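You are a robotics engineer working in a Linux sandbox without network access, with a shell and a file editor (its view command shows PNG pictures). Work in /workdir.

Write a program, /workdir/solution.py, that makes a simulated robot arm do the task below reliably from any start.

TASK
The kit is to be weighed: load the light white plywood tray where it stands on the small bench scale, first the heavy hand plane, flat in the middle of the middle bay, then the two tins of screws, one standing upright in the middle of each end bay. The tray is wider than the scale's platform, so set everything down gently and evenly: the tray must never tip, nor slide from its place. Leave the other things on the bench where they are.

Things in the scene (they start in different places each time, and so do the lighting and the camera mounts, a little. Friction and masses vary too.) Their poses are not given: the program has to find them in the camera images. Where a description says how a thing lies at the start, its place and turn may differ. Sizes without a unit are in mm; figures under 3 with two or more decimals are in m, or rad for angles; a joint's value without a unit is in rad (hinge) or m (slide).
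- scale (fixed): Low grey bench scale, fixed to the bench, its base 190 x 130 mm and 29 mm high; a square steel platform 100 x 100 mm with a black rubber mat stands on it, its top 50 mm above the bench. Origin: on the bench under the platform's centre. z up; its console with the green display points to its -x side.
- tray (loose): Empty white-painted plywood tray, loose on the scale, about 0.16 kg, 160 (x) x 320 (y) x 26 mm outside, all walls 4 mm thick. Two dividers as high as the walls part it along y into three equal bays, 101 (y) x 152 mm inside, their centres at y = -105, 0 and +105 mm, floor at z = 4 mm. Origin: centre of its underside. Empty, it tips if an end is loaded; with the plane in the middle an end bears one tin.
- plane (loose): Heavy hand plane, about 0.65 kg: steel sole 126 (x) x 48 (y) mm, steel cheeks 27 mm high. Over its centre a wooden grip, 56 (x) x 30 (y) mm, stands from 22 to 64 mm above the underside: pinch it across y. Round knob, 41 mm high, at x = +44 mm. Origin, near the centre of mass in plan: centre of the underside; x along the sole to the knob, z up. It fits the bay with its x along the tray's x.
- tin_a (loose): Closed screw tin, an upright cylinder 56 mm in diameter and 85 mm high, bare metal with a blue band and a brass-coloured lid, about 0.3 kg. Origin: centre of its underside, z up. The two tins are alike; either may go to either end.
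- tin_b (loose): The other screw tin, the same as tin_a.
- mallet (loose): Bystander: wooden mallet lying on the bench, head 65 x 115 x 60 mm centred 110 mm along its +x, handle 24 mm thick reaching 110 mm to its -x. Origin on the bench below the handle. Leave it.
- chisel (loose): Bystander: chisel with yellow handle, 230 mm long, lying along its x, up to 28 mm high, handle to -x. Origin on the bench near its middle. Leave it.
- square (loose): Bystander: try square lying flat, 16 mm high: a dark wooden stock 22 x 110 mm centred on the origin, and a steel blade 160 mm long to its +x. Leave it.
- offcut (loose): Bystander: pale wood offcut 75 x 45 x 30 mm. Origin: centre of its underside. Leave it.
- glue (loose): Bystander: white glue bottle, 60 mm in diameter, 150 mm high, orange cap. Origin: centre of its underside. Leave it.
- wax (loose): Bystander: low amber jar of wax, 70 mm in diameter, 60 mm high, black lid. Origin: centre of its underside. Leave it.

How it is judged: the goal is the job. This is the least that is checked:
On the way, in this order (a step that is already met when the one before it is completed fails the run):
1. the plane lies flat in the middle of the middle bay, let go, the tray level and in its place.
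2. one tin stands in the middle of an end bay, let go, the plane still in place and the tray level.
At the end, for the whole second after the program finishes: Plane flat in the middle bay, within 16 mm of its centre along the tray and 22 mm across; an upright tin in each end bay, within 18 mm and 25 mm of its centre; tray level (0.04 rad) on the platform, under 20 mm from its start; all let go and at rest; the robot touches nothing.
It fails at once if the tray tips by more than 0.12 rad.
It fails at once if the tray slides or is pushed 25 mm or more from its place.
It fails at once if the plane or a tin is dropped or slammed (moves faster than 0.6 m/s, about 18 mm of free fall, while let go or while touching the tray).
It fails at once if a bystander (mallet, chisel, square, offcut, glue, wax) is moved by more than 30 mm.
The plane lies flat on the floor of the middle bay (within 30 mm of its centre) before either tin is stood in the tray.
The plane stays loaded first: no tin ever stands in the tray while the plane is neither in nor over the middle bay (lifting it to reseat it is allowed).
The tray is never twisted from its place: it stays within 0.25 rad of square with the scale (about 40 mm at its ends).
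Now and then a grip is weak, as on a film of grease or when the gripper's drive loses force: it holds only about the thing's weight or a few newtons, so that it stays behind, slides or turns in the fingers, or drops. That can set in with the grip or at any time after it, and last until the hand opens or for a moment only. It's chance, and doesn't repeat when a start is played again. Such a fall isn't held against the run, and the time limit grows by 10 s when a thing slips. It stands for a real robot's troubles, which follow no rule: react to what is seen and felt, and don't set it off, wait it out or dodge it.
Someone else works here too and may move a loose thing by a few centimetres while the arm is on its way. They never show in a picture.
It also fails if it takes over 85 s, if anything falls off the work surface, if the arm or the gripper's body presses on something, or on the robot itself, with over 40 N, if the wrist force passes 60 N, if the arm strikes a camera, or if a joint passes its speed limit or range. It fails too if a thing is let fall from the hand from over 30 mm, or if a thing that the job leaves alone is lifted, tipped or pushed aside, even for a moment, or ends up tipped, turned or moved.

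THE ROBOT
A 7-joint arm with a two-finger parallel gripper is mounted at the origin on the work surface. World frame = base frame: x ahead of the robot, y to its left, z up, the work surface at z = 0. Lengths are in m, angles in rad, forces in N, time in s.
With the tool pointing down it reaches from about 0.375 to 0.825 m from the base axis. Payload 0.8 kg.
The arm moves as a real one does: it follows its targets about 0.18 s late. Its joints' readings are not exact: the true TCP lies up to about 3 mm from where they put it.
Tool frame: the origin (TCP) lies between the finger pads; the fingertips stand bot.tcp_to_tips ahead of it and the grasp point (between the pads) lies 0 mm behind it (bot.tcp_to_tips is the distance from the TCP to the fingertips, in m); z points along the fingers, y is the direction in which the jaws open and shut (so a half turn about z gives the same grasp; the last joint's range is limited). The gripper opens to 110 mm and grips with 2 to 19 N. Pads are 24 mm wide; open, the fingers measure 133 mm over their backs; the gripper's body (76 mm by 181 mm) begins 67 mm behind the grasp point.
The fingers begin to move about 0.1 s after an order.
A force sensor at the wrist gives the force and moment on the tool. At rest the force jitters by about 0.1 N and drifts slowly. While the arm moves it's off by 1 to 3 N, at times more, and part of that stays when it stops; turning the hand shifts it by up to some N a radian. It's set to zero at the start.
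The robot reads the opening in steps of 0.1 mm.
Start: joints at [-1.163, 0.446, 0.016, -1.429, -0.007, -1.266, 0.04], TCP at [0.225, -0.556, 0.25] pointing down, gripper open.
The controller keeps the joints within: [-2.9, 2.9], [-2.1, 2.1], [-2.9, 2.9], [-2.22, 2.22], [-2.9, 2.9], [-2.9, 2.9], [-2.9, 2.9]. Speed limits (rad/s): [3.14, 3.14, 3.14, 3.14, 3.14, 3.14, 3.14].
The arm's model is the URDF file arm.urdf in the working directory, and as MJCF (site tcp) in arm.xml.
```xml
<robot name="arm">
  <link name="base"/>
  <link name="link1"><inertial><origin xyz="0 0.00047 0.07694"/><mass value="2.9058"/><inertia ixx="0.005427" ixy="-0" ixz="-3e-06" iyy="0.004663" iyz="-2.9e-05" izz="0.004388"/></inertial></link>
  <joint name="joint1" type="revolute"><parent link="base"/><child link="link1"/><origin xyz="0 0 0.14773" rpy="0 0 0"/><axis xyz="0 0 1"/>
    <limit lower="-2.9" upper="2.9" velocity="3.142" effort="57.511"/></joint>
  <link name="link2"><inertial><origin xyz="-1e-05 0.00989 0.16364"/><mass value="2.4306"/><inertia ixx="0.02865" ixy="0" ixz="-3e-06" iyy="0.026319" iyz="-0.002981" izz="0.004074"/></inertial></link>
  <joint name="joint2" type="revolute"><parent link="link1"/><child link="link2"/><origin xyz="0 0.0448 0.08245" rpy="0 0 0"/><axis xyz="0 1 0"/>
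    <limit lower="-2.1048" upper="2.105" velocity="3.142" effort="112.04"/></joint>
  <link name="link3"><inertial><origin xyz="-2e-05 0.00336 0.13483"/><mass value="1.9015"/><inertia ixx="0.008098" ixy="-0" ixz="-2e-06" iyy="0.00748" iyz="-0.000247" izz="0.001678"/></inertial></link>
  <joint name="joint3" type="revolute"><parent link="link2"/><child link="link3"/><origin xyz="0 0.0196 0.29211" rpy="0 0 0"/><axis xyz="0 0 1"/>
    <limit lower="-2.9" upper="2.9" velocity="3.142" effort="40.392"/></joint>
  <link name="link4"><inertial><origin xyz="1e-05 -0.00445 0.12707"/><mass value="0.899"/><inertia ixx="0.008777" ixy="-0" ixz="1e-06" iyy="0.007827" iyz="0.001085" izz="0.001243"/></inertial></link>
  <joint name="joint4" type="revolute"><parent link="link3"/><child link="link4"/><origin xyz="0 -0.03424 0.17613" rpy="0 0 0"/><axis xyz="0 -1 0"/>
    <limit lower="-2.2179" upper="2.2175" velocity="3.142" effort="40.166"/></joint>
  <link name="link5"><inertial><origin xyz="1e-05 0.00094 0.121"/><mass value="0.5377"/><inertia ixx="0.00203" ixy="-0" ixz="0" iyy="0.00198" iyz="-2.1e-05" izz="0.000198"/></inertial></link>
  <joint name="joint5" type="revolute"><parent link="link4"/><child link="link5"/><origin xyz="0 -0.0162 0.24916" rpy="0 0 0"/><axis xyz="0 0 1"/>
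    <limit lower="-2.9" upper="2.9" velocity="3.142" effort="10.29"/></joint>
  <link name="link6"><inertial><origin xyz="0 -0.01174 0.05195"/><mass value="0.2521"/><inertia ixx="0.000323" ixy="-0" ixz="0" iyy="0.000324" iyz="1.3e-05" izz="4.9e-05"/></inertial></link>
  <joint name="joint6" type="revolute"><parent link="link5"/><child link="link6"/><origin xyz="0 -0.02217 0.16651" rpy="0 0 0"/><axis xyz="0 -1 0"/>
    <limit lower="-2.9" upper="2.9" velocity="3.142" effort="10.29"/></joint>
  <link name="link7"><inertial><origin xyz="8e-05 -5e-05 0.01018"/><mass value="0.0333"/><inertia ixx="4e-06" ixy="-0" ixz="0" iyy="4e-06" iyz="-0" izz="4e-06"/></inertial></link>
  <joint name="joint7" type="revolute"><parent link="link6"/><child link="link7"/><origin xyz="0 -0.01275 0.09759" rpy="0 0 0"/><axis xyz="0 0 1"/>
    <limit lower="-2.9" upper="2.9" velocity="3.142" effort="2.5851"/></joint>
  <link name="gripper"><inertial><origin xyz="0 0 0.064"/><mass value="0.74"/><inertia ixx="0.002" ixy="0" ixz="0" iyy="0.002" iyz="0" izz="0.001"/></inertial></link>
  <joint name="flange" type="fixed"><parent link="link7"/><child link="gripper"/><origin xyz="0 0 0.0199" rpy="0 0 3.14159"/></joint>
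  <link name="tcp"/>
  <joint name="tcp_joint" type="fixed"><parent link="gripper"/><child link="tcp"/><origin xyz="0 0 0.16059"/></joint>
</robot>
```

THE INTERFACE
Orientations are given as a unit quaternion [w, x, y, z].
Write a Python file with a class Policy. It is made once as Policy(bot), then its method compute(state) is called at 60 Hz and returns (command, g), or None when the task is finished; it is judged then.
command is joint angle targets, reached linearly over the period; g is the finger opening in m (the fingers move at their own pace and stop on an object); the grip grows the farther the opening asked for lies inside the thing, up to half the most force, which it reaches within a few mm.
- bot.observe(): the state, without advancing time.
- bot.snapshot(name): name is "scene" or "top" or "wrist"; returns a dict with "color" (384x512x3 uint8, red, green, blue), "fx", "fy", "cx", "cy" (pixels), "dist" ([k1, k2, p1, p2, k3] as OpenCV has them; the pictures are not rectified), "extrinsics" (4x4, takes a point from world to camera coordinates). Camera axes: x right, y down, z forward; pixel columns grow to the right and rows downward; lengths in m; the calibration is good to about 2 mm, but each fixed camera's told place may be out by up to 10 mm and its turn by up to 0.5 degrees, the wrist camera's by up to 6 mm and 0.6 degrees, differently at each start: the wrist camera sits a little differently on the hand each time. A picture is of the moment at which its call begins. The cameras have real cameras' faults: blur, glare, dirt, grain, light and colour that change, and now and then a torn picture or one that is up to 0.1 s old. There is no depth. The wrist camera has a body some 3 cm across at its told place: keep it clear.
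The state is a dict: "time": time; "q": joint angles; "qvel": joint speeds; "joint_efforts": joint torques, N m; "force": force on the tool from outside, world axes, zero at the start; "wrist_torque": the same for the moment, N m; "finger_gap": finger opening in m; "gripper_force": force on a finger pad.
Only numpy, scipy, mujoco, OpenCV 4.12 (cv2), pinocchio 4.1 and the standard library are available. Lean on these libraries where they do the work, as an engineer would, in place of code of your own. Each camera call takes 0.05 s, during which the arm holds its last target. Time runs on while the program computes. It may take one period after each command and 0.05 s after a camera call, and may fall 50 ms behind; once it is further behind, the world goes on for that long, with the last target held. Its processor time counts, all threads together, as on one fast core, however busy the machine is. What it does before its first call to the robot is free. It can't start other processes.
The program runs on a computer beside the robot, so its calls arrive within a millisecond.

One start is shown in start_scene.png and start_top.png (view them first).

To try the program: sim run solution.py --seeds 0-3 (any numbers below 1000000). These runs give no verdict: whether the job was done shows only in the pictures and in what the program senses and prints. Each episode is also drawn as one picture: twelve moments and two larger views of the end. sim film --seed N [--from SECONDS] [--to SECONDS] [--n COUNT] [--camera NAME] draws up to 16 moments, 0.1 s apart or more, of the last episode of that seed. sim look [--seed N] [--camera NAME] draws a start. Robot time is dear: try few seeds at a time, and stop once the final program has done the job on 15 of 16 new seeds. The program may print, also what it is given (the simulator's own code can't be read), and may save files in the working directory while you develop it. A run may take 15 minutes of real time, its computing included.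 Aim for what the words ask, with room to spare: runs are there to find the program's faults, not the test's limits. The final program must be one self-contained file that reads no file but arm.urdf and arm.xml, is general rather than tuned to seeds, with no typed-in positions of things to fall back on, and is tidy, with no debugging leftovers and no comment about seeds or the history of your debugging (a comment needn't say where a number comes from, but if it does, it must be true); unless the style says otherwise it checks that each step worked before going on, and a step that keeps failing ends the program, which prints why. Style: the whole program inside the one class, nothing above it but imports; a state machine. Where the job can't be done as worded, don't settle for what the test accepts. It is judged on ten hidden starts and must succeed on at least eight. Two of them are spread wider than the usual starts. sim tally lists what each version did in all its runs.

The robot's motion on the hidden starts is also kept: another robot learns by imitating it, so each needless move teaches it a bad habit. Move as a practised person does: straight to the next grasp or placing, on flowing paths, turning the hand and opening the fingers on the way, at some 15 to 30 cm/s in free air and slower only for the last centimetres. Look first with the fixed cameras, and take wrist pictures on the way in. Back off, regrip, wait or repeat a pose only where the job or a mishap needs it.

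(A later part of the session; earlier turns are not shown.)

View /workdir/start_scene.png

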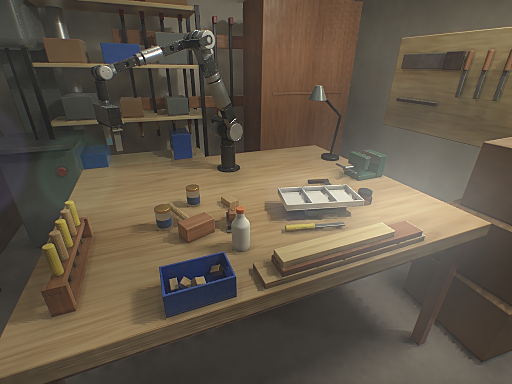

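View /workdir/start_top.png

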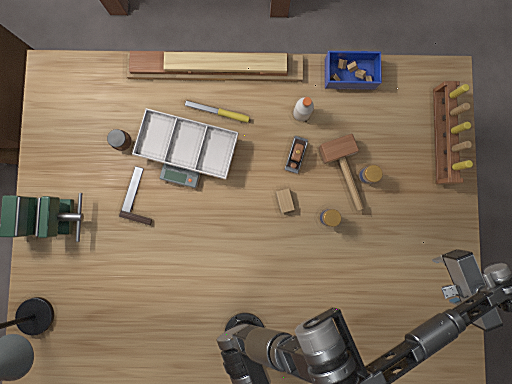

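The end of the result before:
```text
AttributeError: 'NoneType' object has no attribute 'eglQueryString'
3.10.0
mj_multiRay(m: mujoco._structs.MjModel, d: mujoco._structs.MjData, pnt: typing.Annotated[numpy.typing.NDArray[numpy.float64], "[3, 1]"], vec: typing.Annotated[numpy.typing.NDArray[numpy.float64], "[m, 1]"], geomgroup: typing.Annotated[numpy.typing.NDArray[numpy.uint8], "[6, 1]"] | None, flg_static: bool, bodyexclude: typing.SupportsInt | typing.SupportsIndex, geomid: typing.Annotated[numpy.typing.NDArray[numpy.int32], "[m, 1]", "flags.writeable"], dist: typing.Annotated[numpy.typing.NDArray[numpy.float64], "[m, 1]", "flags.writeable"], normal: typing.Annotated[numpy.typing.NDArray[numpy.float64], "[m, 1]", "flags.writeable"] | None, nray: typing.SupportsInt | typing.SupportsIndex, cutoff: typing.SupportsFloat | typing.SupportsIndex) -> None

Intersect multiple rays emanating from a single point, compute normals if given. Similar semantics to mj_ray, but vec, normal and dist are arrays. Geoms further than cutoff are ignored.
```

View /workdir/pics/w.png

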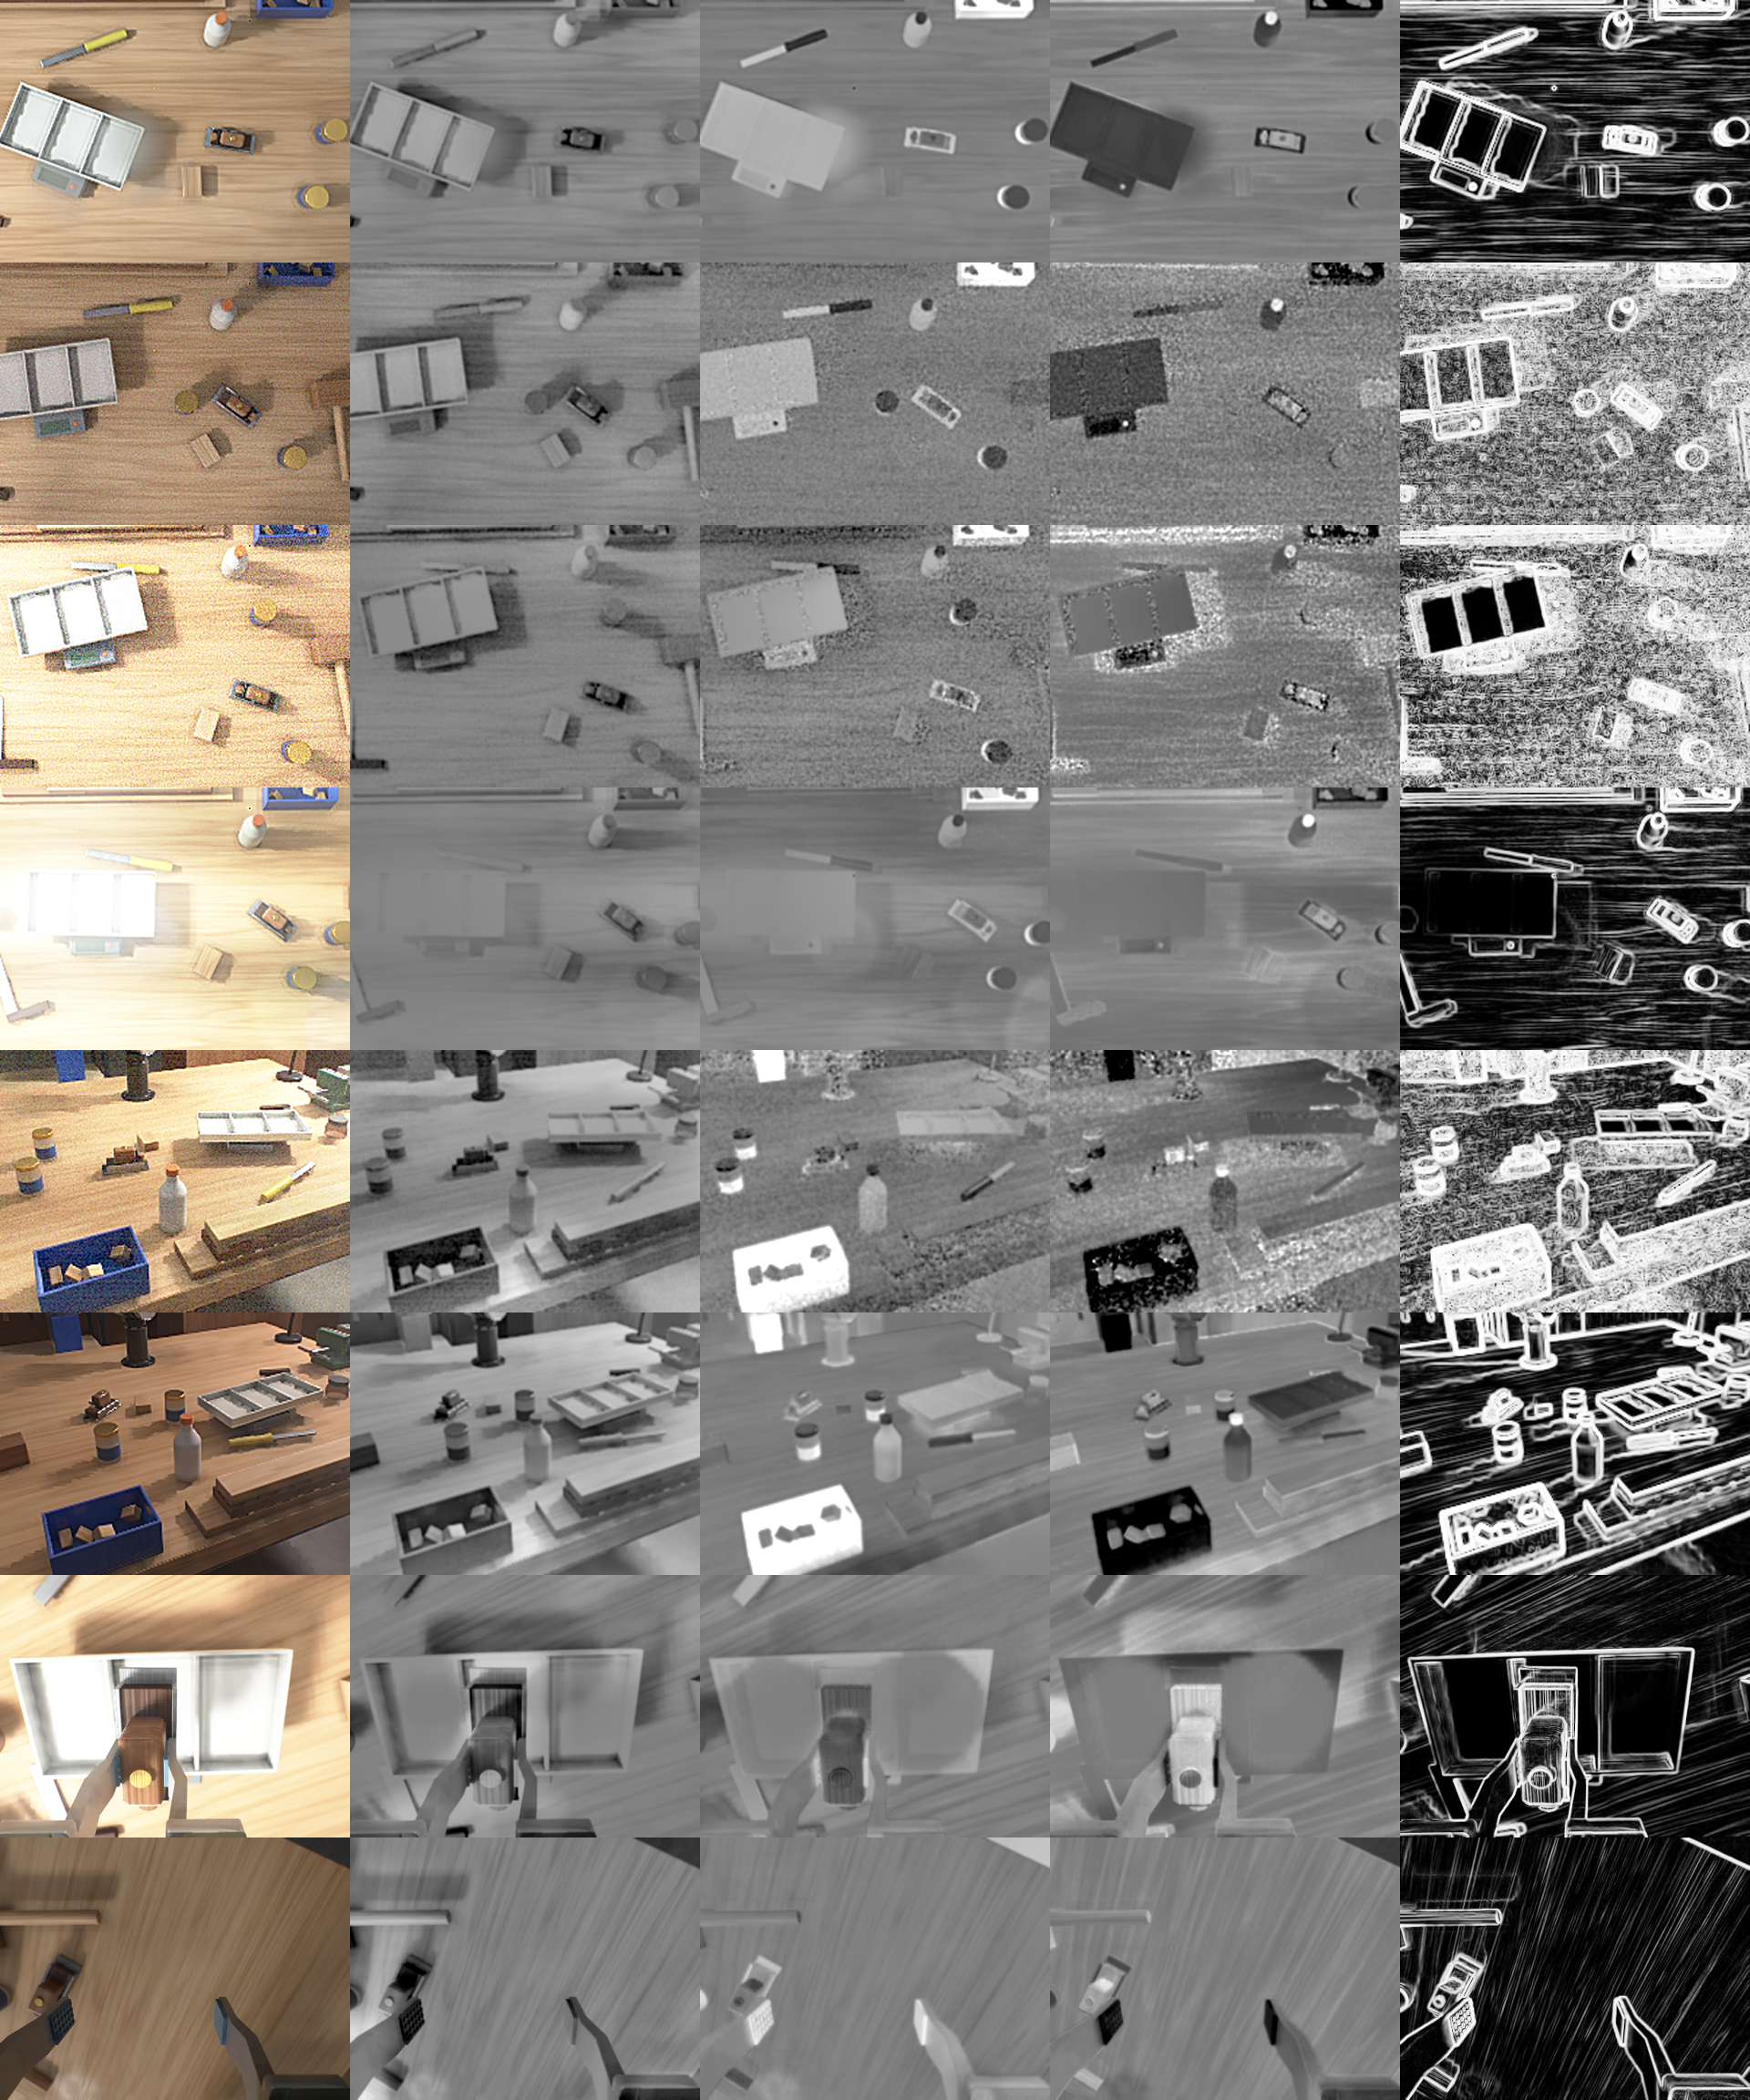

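```bash
cd /workdir; cat > dev/vis.py <<'E'
import itertools
import cv2, mujoco, numpy as np
from scipy.spatial.transform import Rotation
class V:
    PAINT = {'bench': (0, 0, 0), 'white': (.25, .45, -.2), 'steel': (-.3, .45, -.2), 'dark': (-1., .25, .05),
             'beech': (-.45, -.1, .2), 'brass': (0, -.45, -.05), 'blue': (-.5, 1., -.4), 'tinplate': (-.1, .1, 0),
             'orange': (-.1, -.5, .6), 'finger': (-.45, .12, -.03), 'pad': (-.5, .8, -.4), 'mallet':(-.4,0,.15), None: (np.nan,) * 3}
    GAIN = np.array([.4, 1, 1.2], np.float32)
    TIN = [('tinplate', 28, 0, 0, 0, 12), ('blue', 28, 0, 0, 12, 47), ('tinplate', 28, 0, 0, 47, 74), ('brass', 28, 0, 0, 74, 85)]
    SHAPES = {
        'tray': [('white', -80, 80, -160, 160, 0, 4), (None, -130, 130, -72, 72, -50, -21)]
                + [('white', x - 2, x + 2, -160, 160, 4, 26) for x in (-78, 78)]
                + [('white', -76, 76, y - 2, y + 2, 4, 26) for y in (-158, -52.5, 52.5, 158)],
        'plane': [('steel', -63, 63, -24, 24, 0, 7), ('steel', -48, 48, 20, 24, 7, 27), ('steel', -48, 48, -24, -20, 7, 27),
                  ('dark', -48, 48, -20, 20, 7, 22), ('beech', -28, 28, -15, 15, 22, 64), ('brass', 7, 0, 0, 64, 68), ('beech', 10, 44, 0, 22, 41)],
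        'tin_a': TIN, 'tin_b': TIN,
        'glue': [('white', 30, 0, 0, 0, 105), ('white', 20, 0, 0, 105, 130), ('orange', 15, 0, 0, 130, 150)],
        'mallet': [('mallet', -32, 32, -57, 57, 0, 60)],
        'left': [('pad', -12, 12, 0, 3, -11, 11), ('finger', -12, 12, 3, 8, -11, 11), ('finger', -13, 13, 1, 12, -67, -11), (None, -30, 30, 0, 60, -80, -65)],
        'right': [('pad', -12, 12, -3, 0, -11, 11), ('finger', -12, 12, -8, -3, -11, 11), ('finger', -13, 13, -12, -1, -67, -11), (None, -30, 30, -60, 0, -80, -65)],
    }
    def __init__(self):
        cv2.setNumThreads(1)
        spec = mujoco.MjSpec(); paints = []
        for name, parts in self.SHAPES.items():
            body = spec.worldbody.add_body(name=name, mocap=True, pos=[0, 0, -9])
            for paint, *mm in parts:
                if len(mm) == 6:
                    span = np.reshape(mm, (3, 2)) / 1000
                    body.add_geom(type=mujoco.mjtGeom.mjGEOM_BOX, pos=span.mean(1), size=np.diff(span)[:, 0] / 2)
                else:
                    r, x, y, z0, z1 = np.divide(mm, 1000)
                    body.add_geom(type=mujoco.mjtGeom.mjGEOM_CYLINDER, pos=[x, y, (z0 + z1) / 2], size=[r, (z1 - z0) / 2, 0])
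                paints.append(self.PAINT[paint])
        self.world = spec.compile(); self.layout = mujoco.MjData(self.world)
        self.paint = np.array(paints + [self.PAINT['bench']], np.float32)
        self.corners={}
        for name in self.SHAPES:
            m=self.world; g=[i for i in np.flatnonzero(m.geom_bodyid==m.body(name).id) if np.isfinite(self.paint[i,0])]
            self.corners[name]=(m.geom_pos[g,None]+m.geom_aabb[g,None,3:]*np.array(list(itertools.product((-1,1),repeat=3)))).reshape(-1,3)
        self.maps={}
    @staticmethod
    def pose(x=0,y=0,z=0,yaw=0):
        c,s=np.cos(yaw),np.sin(yaw)
        return np.array([[c,-s,0,x],[s,c,0,y],[0,0,1,z],[0,0,0,1.]])
    def arrange(self, poses):
        self.layout.mocap_pos[:] = 0, 0, -9
        for name, T in poses.items():
            i = self.world.body(name).mocapid[0]
            self.layout.mocap_pos[i] = T[:3, 3]
            mujoco.mju_mat2Quat(self.layout.mocap_quat[i], T[:3, :3].ravel())
        mujoco.mj_kinematics(self.world, self.layout)
    def view(self,name,shot):
        K=np.array([[shot['fx'],0,shot['cx']],[0,shot['fy'],shot['cy']],[0,0,1]])
        if name not in self.maps: self.maps[name]=cv2.initUndistortRectifyMap(K,np.asarray(shot['dist']),None,K,shot['color'].shape[1::-1],cv2.CV_16SC2)
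        rgb=cv2.remap(shot['color'],*self.maps[name],cv2.INTER_LINEAR,borderMode=cv2.BORDER_REPLICATE)
        f=cv2.log(cv2.GaussianBlur(rgb.astype(np.float32),(0,0),1.0)+12)
        f=cv2.transform(f,self.GAIN[:,None]*np.array([[1/3,1/3,1/3],[-.5,-.5,1],[1,-1,0]],np.float32))
        E=np.array(shot['extrinsics'])
        return dict(rgb=rgb,image=f,P=K@E[:3],eye=np.linalg.inv(E)[:3,3],others={})
    def template(self,view,name,T,n,outline=False):
        self.arrange({**view['others'],name:T})
        P,eye=view['P'],view['eye']
        c=(self.corners[name]@T[:3,:3].T+T[:3,3])@P[:,:3].T+P[:,3]
        if c[:,2].min()<.02: return None
        uv=c[:,:2]/c[:,2:]; lo,hi=uv.min(0),uv.max(0); pad=.22*(hi-lo).min()*(.5 if outline else 1)
        lo,hi=np.maximum(lo-pad,2),np.minimum(hi+pad,np.array(view['image'].shape[1::-1])-3)
        if (hi-lo).min()<8: return None
        step=np.sqrt(np.prod(hi-lo))/n
        u,v=np.meshgrid(np.arange(lo[0],hi[0],step),np.arange(lo[1],hi[1],step)); shape=u.shape
        u=u+step*((np.arange(shape[0])[:,None]*.618)%1-.5); v=v+step*((np.arange(shape[1])*.618)%1-.5)
        rays=np.stack([u.ravel(),v.ravel(),np.ones(u.size)],1)@np.linalg.inv(P[:,:3]).T
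        geom,depth,normal=np.empty(u.size,np.int32),np.empty(u.size),np.zeros(u.size*3)
        mujoco.mj_multiRay(self.world,self.layout,eye,rays.ravel(),None,True,-1,geom,depth,normal,u.size,3.)
        colour=self.paint[geom]; colour[:,0]-=.3*(geom>=0)*(1-np.abs(normal[2::3]))
        known=np.isfinite(colour[:,0])
        own=(geom>=0)&(self.world.geom_bodyid[geom]==self.world.body(name).id)&known
        if own.sum()<10: return None
        far,label=cv2.distanceTransformWithLabels((~own).reshape(shape).astype(np.uint8),cv2.DIST_L2,3,labelType=cv2.DIST_LABEL_PIXEL)
        beside=depth[own][label.ravel()-1]
        keep=own|(known&(far.ravel()*step<=max(pad,1.5*step))&((geom<0)|(depth>beside)))
        if outline:
            img=np.nan_to_num(colour).reshape(*shape,3)
            keep&=cv2.morphologyEx(img,cv2.MORPH_GRADIENT,np.ones((3,3),np.uint8)).max(2).ravel()>.1
        pts=eye+rays[keep]*beside[keep,None]
        colour=colour[keep]*self.GAIN; colour-=colour.mean(0)
        return pts,colour/(np.linalg.norm(colour)+1e-6)
    def match(self,view,tmpl,F,moves,image=None):
        pts,colour=tmpl
        local=np.c_[(pts-F[:3,3])@F[:3,:3],np.ones(len(pts))].T.astype(np.float32)
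        M=np.tile(np.eye(4),(len(moves),1,1)); M[:,:3,3]=moves[:,:3]
        M[:,0,0]=M[:,1,1]=np.cos(moves[:,3]); M[:,1,0]=np.sin(moves[:,3]); M[:,0,1]=-M[:,1,0]
        u,v,w=((view['P']@F@M).transpose(1,0,2).reshape(-1,4).astype(np.float32)@local).reshape(3,len(moves),-1)
        seen=cv2.remap(view['image'],u/w,v/w,cv2.INTER_LINEAR,borderMode=cv2.BORDER_REPLICATE)
        mean=cv2.reduce(seen,1,cv2.REDUCE_AVG)[:,0]; seen=seen.reshape(len(moves),-1); n=len(pts)
        spread=np.einsum('ij,ij->i',seen,seen)-n*(mean**2).sum(1)
        return seen@colour.ravel()/np.sqrt(np.maximum(spread,0)+n*.04**2)
    def fit(self,view,name,T,span,F=None):
        span=np.array(span,float); step=np.array([.006,.006,.006,.14])*(span>0)
        F=self.pose(*T[:3,3]) if F is None else F
        grid=lambda axes:np.stack(np.meshgrid(*axes),-1).reshape(-1,4)
        for n,outline,rounds in((13,False,1),(26,False,2),(56,True,3)):
            tmpl=self.template(view,name,T,n,outline)
            if tmpl is None or len(tmpl[0])<20: return T,0.
            best=np.zeros(4)
            for _ in range(rounds):
                moves=best+grid([np.arange(-k,k+1)*s for k,s in zip(np.ceil(span/np.maximum(step,1e-9)-1e-6),step)])
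                sc=self.match(view,tmpl,F,moves); best=moves[sc.argmax()]
                step=step*.6; span=step
            if n==26: score=sc.max()
            D=F@self.pose(*best)@np.linalg.inv(F); T=D@T; F=D@F
        return T,(score+sc.max())/2
    def draw(self,view,name,T,im,k=1,col=(255,0,0)):
        m=self.world
        for g in np.flatnonzero(m.geom_bodyid==m.body(name).id):
            s=m.geom_size[g];segs=[]
            if m.geom_type[g]==6:
                C=np.array(list(itertools.product((-1,1),repeat=3)))
                segs=[(a*s,b*s) for a in C for b in C if abs(a-b).sum()==2 and a.sum()<b.sum()]
            else:
                A=np.linspace(0,2*np.pi,25)
                for z in(-s[1],s[1]):
                    R=np.c_[s[0]*np.cos(A),s[0]*np.sin(A),A*0+z];segs+=list(zip(R,R[1:]))
            for a in segs:
                p=((np.array(a)+m.geom_pos[g])@T[:3,:3].T+T[:3,3])@view['P'][:,:3].T+view['P'][:,3]
                p=(((p[:,:2]/p[:,2:]+.5)*k-.5)*8).astype(int);cv2.line(im,tuple(map(int,p[0])),tuple(map(int,p[1])),col,1,cv2.LINE_AA,3)
E
cat > dev/d.py <<'E'
import pickle,numpy as np,cv2,time,mujoco
from vis import V
np.set_printoptions(precision=1,suppress=True,linewidth=150)
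v=V();L,P=pickle.load(open('data/probe.pkl','rb'))
m=mujoco.MjModel.from_xml_path('arm.xml');d=mujoco.MjData(m)
def fk(q):
    d.qpos[:]=q;mujoco.mj_kinematics(m,d);T=np.eye(4);T[:3,:3]=d.site_xmat[0].reshape(3,3);T[:3,3]=d.site_xpos[0];return T
out=[]
for p in P:
    if p['name']!='wrist':continue
    t=p['st']['time'];H=fk(p['st']['q']);g=p['st']['finger_gap']
    t0=time.process_time();w=v.view('wrist',p);w['others']={'left':H@v.pose(0,g/2),'right':H@v.pose(0,-g/2)};t1=time.process_time()
    if 1.4<t<6.5: n,T,sp='plane',v.pose(.532,-.197,0,np.radians(84.5)),(.048,.048,0,.28)
    elif 8.7<t<13.5:
        n,T,sp='tray',v.pose(.5407,.194,.05,np.radians(-20.4)),(.024,.024,0,.14); w['others']['plane']=H@np.diag([-1,1,-1,1])@v.pose(0,0,-.044)
    elif 13.5<t<16.1 or 23.4<t: n,T,sp='tray',v.pose(.5407,.194,.05,np.radians(-20.4)),(.024,.024,0,.14); w['others']['plane']=v.pose(.5407,.194,.054,np.radians(159.6))
    elif 16.5<t<20.8: n,T,sp='tin_a',v.pose(.3858,-.3864),(.048,.048,0,0)
    else: continue
    if 23.4<t<28:w['others']['tin_a']=H@np.diag([-1,1,-1,1])@v.pose(0,0,-.06)
    T2,s=v.fit(w,n,T,sp);t2=time.process_time()
    print('%.1f'%t,n,(T2-T)[:3,3]*1e3,'%.1f'%np.degrees(np.arctan2(T2[1,0],T2[0,0])),'%.2f'%s,'ms %.0f %.0f'%((t1-t0)*1e3,(t2-t1)*1e3))
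    if round(t,1) in(2.0,2.9,4.7,9.9,17.1,18.9):
        im=cv2.resize(w['rgb'],None,fx=2,fy=2,interpolation=cv2.INTER_CUBIC);v.draw(w,n,T2,im,2)
        for k,o in w['others'].items():v.draw(w,k,o,im,2,(0,200,0))
        out.append(im)
cv2.imwrite('pics/w.png',np.vstack([np.hstack(out[r*2:r*2+2]) for r in range(3)])[...,::-1])
E
OMP_NUM_THREADS=1 python dev/d.py
```

View /workdir/pics/w.png

```text
1.5 plane [0. 0. 0.] 84.5 0.00 ms 6 2
1.8 plane [ 2.3 17.4  0. ] 79.6 0.73 ms 6 20
2.0 plane [-7.4  6.8  0. ] 80.8 0.78 ms 5 26
2.3 plane [-7.6  5.4  0. ] 81.3 0.79 ms 7 19
2.5 plane [-7.6  4.8  0. ] 81.3 0.79 ms 4 18
2.9 plane [-7.6  4.3  0. ] 81.3 0.79 ms 5 15
3.2 plane [-7.8  4.6  0. ] 81.5 0.80 ms 4 21
3.5 plane [-7.7  4.6  0. ] 81.4 0.79 ms 4 13
3.7 plane [-7.9  5.1  0. ] 81.0 0.78 ms 4 13
4.2 plane [-8.4  4.8  0. ] 81.3 0.78 ms 4 14
4.4 plane [-8.6  4.4  0. ] 81.3 0.75 ms 5 18
4.7 plane [-8.5  4.5  0. ] 81.3 0.73 ms 6 18
6.3 plane [-1.9  4.1  0. ] 86.5 0.71 ms 4 19
8.8 tray [0. 0. 0.] -20.4 0.00 ms 4 1
9.1 tray [-17.    7.6   0. ] -17.7 0.64 ms 4 9
9.4 tray [-18.9   3.    0. ] -19.4 0.76 ms 6 13
9.7 tray [-16.7   2.8   0. ] -20.0 0.71 ms 6 16
9.9 tray [-16.3   3.6   0. ] -20.0 0.73 ms 6 16
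10.3 tray [-16.3   3.3   0. ] -20.0 0.73 ms 8 11
10.6 tray [-16.7   3.3   0. ] -20.0 0.73 ms 4 12
10.8 tray [-16.7   1.9   0. ] -20.0 0.68 ms 5 12
13.0 tray [-19.2  -2.8   0. ] -19.4 0.70 ms 4 11
13.9 tray [-17.4   2.    0. ] -20.0 0.67 ms 4 10
14.2 tray [-17.    1.3   0. ] -19.4 0.68 ms 4 10
14.5 tray [-15.8   3.7   0. ] -20.0 0.68 ms 4 11
14.9 tray [-16.2   3.6   0. ] -20.0 0.71 ms 4 10
15.2 tray [-16.7   3.6   0. ] -19.8 0.70 ms 4 10
15.5 tray [-17.    4.7   0. ] -19.8 0.67 ms 4 10
15.8 tray [-19.2   2.6   0. ] -20.0 0.69 ms 4 10
16.0 tray [-26.3   8.5   0. ] -16.5 0.66 ms 4 9
16.6 tin_a [-4.3  0.   0. ] 0.0 0.86 ms 4 7
16.8 tin_a [-5.2  0.5  0. ] 0.0 0.83 ms 4 6
17.1 tin_a [-5.5  0.   0. ] 0.0 0.75 ms 4 6
17.4 tin_a [-6.   0.3  0. ] 0.0 0.69 ms 11 7
17.6 tin_a [-6.5  0.3  0. ] 0.0 0.69 ms 4 6
18.1 tin_a [-6.3  0.5  0. ] 0.0 0.69 ms 4 6
18.3 tin_a [-6.8  0.5  0. ] 0.0 0.69 ms 4 6
18.6 tin_a [-6.3  0.   0. ] 0.0 0.68 ms 4 6
18.9 tin_a [-6.4  0.   0. ] 0.0 0.68 ms 4 6
19.1 tin_a [-6.9 -0.6  0. ] 0.0 0.63 ms 13 10
20.7 tin_a [-3.1  3.2  0. ] 0.0 0.55 ms 5 11
23.5 tray [-16.2  14.8   0. ] -20.4 0.72 ms 6 13
23.8 tray [-20.5   6.8   0. ] -18.7 0.71 ms 6 15
24.1 tray [-19.8   1.9   0. ] -19.1 0.74 ms 6 15
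24.3 tray [-19.8   2.3   0. ] -19.1 0.72 ms 4 10
24.7 tray [-18.5   2.6   0. ] -19.7 0.72 ms 5 13
25.0 tray [-18.8   2.3   0. ] -19.7 0.76 ms 5 10
25.2 tray [-20.3   1.9   0. ] -18.7 0.76 ms 5 13
27.4 tray [-20.5   2.2   0. ] -18.7 0.59 ms 6 15
28.4 tray [-22.8   1.2   0. ] -17.5 0.32 ms 6 15
28.6 tray [-20.3   2.4   0. ] -18.7 0.35 ms 4 11
28.9 tray [-19.4   2.3   0. ] -19.4 0.55 ms 4 12
```

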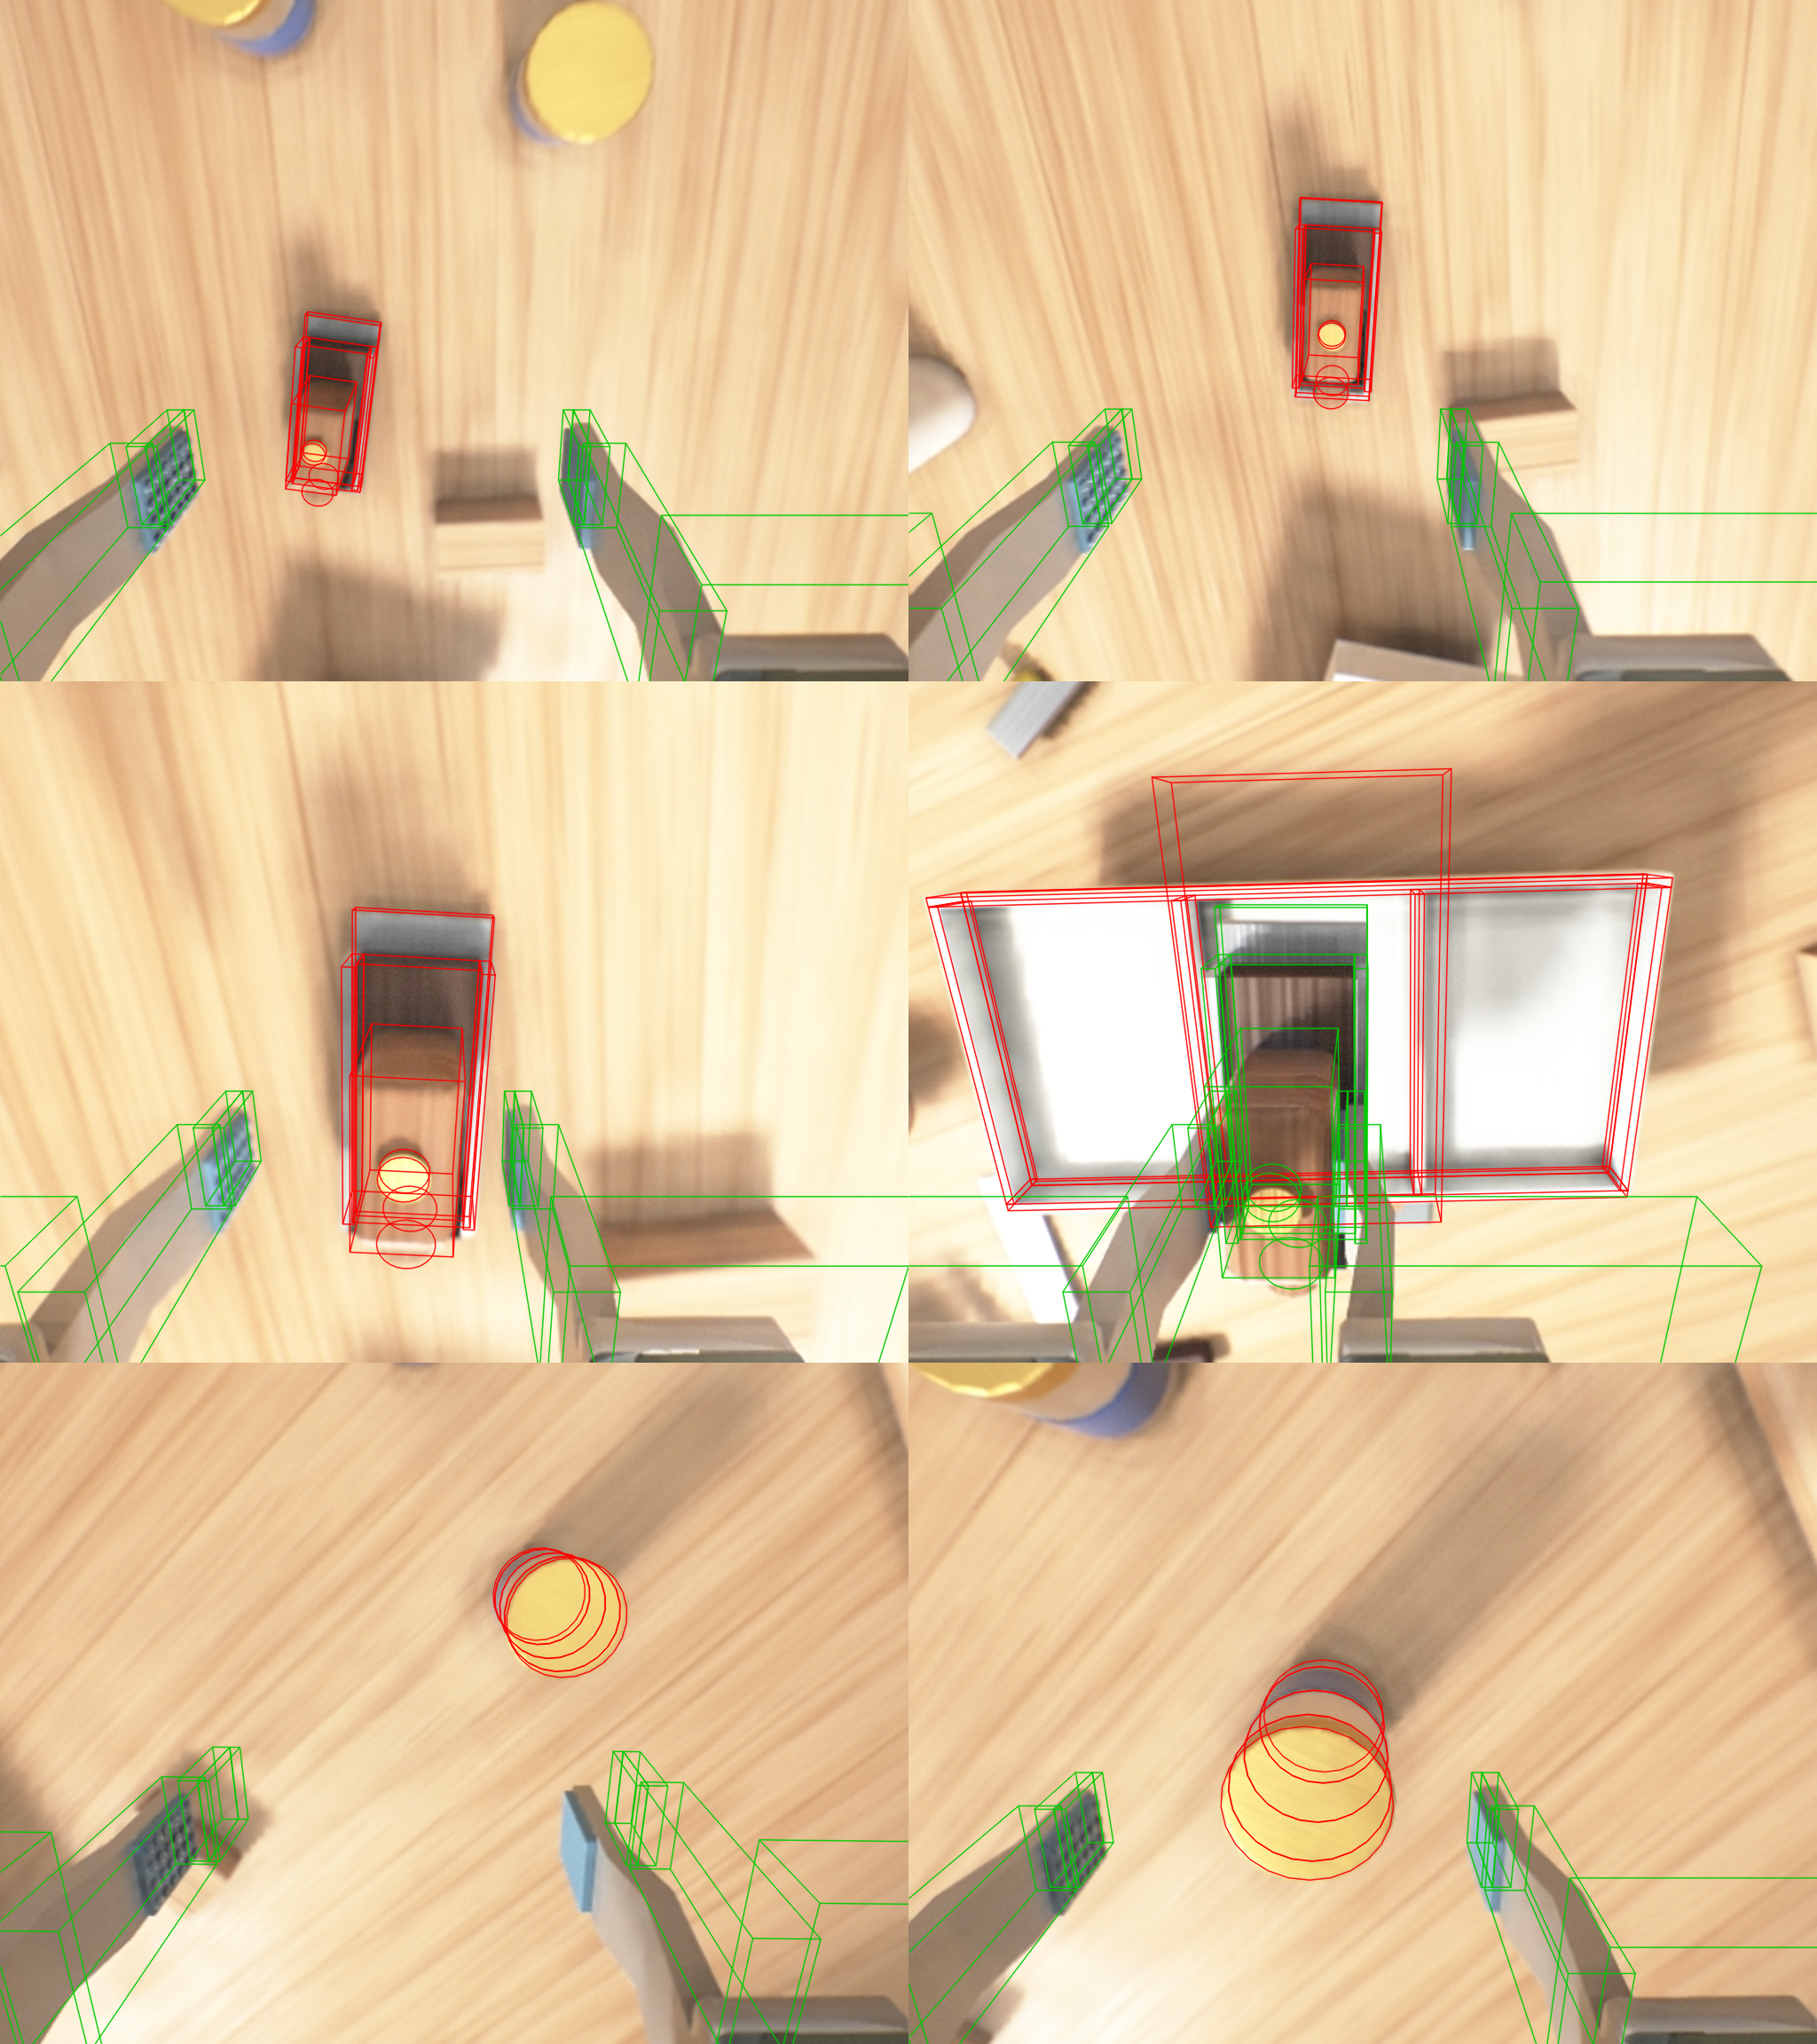

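```bash
cd /workdir; cat > dev/e.py <<'E'
import pickle,numpy as np,cv2,time,mujoco
from vis import V
from scipy.optimize import minimize
np.set_printoptions(precision=1,suppress=True,linewidth=150)
m=mujoco.MjModel.from_xml_path('arm.xml');d=mujoco.MjData(m)
def fk(q):
    d.qpos[:]=q;mujoco.mj_kinematics(m,d);T=np.eye(4);T[:3,:3]=d.site_xmat[0].reshape(3,3);T[:3,3]=d.site_xpos[0];return T
S=[pickle.load(open(f'data/s{i}.pkl','rb')) for i in range(12)]
def mk(w,z0,z1,th):
    half=[('pad',-w,w,55,55+th,z0,z1),('finger',-w,w,55+th,63,z0,z1),('finger',-13,13,58,67,-67,z0),(None,-13,16,60,110,-80,-62)]
    V.SHAPES['jaws']=half+[(p,a,b,-d_,-c,e,f) for p,a,b,c,d_,e,f in half]
    return V()
def ev(par,show=False):
    v=mk(*par);R=[];out=[]
    for D in S:
        w=v.view('wrist',D['wrist']);H=fk(D['st']['q'])
        v.corners['jaws']=np.array([[x,y,z] for x in(-.013,.013) for y in(-.065,.065) for z in(-.02,.012)])
        T,s=v.fit(w,'jaws',H,(.012,.012,.006,0),H);R.append(np.r_[(np.linalg.inv(H)@T)[:3,3]*1e3,s*100])
        if show:
            im=cv2.resize(w['rgb'],None,fx=3,fy=3,interpolation=cv2.INTER_CUBIC);v.draw(w,'jaws',T,im,3);out.append(im[660:,100:1300])
    R=np.array(R)
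    if show:
        print(R);cv2.imwrite('pics/w.png',np.hstack([np.vstack(out[:3]),np.vstack(out[3:6])])[...,::-1])
    print(par,R.mean(0),R.std(0));return R
for p in [(12,-11,11,3),(12,-14,11,3),(12,-17,11,3),(12,-20,11,3),(10,-14,11,3),(10,-17,11,3),(12,-14,11,4),(12,-14,11,2)]:ev(p)
ev((12,-14,11,3),True)
E
OMP_NUM_THREADS=1 python dev/e.py
```

View /workdir/pics/w.png

```text
(12, -11, 11, 3) [-1.  -1.9 -5.8 70.7] [2.6 2.1 2.6 3.2]
(12, -14, 11, 3) [-1.  -2.  -4.2 73.4] [2.5 2.1 2.6 3.3]
(12, -17, 11, 3) [-0.8 -2.  -3.1 73.1] [2.5 2.1 2.5 3. ]
(12, -20, 11, 3) [-0.6 -2.1 -1.8 71.6] [2.6 2.1 2.6 2.8]
(10, -14, 11, 3) [-0.8 -2.  -4.4 76. ] [2.4 2.1 2.4 4.1]
(10, -17, 11, 3) [-0.7 -2.1 -2.9 77.5] [2.4 2.  2.6 3.7]
(12, -14, 11, 4) [-1.3 -2.  -4.2 72. ] [2.6 2.1 2.6 3. ]
(12, -14, 11, 2) [-0.5 -1.7 -5.4 71.4] [2.4 2.  2.6 3.6]
[[-3.3 -0.  -6.5 71. ]
 [-2.  -6.  -5.5 78.9]
 [-3.8 -1.3 -3.  68.8]
 [ 1.3 -1.9 -6.9 75.2]
 [ 1.  -1.7  0.1 71.9]
 [ 4.2 -0.8 -1.1 76. ]
 [ 0.  -0.  -8.7 74.1]
 [ 0.  -3.3 -6.  75.9]
 [-2.2 -3.7 -4.7 72.7]
 [ 0.8  0.3 -4.7 68.9]
 [-3.1 -5.5 -1.6 77.8]
 [-4.7 -0.  -1.9 69.9]]
(12, -14, 11, 3) [-1.  -2.  -4.2 73.4] [2.5 2.1 2.6 3.3]
```

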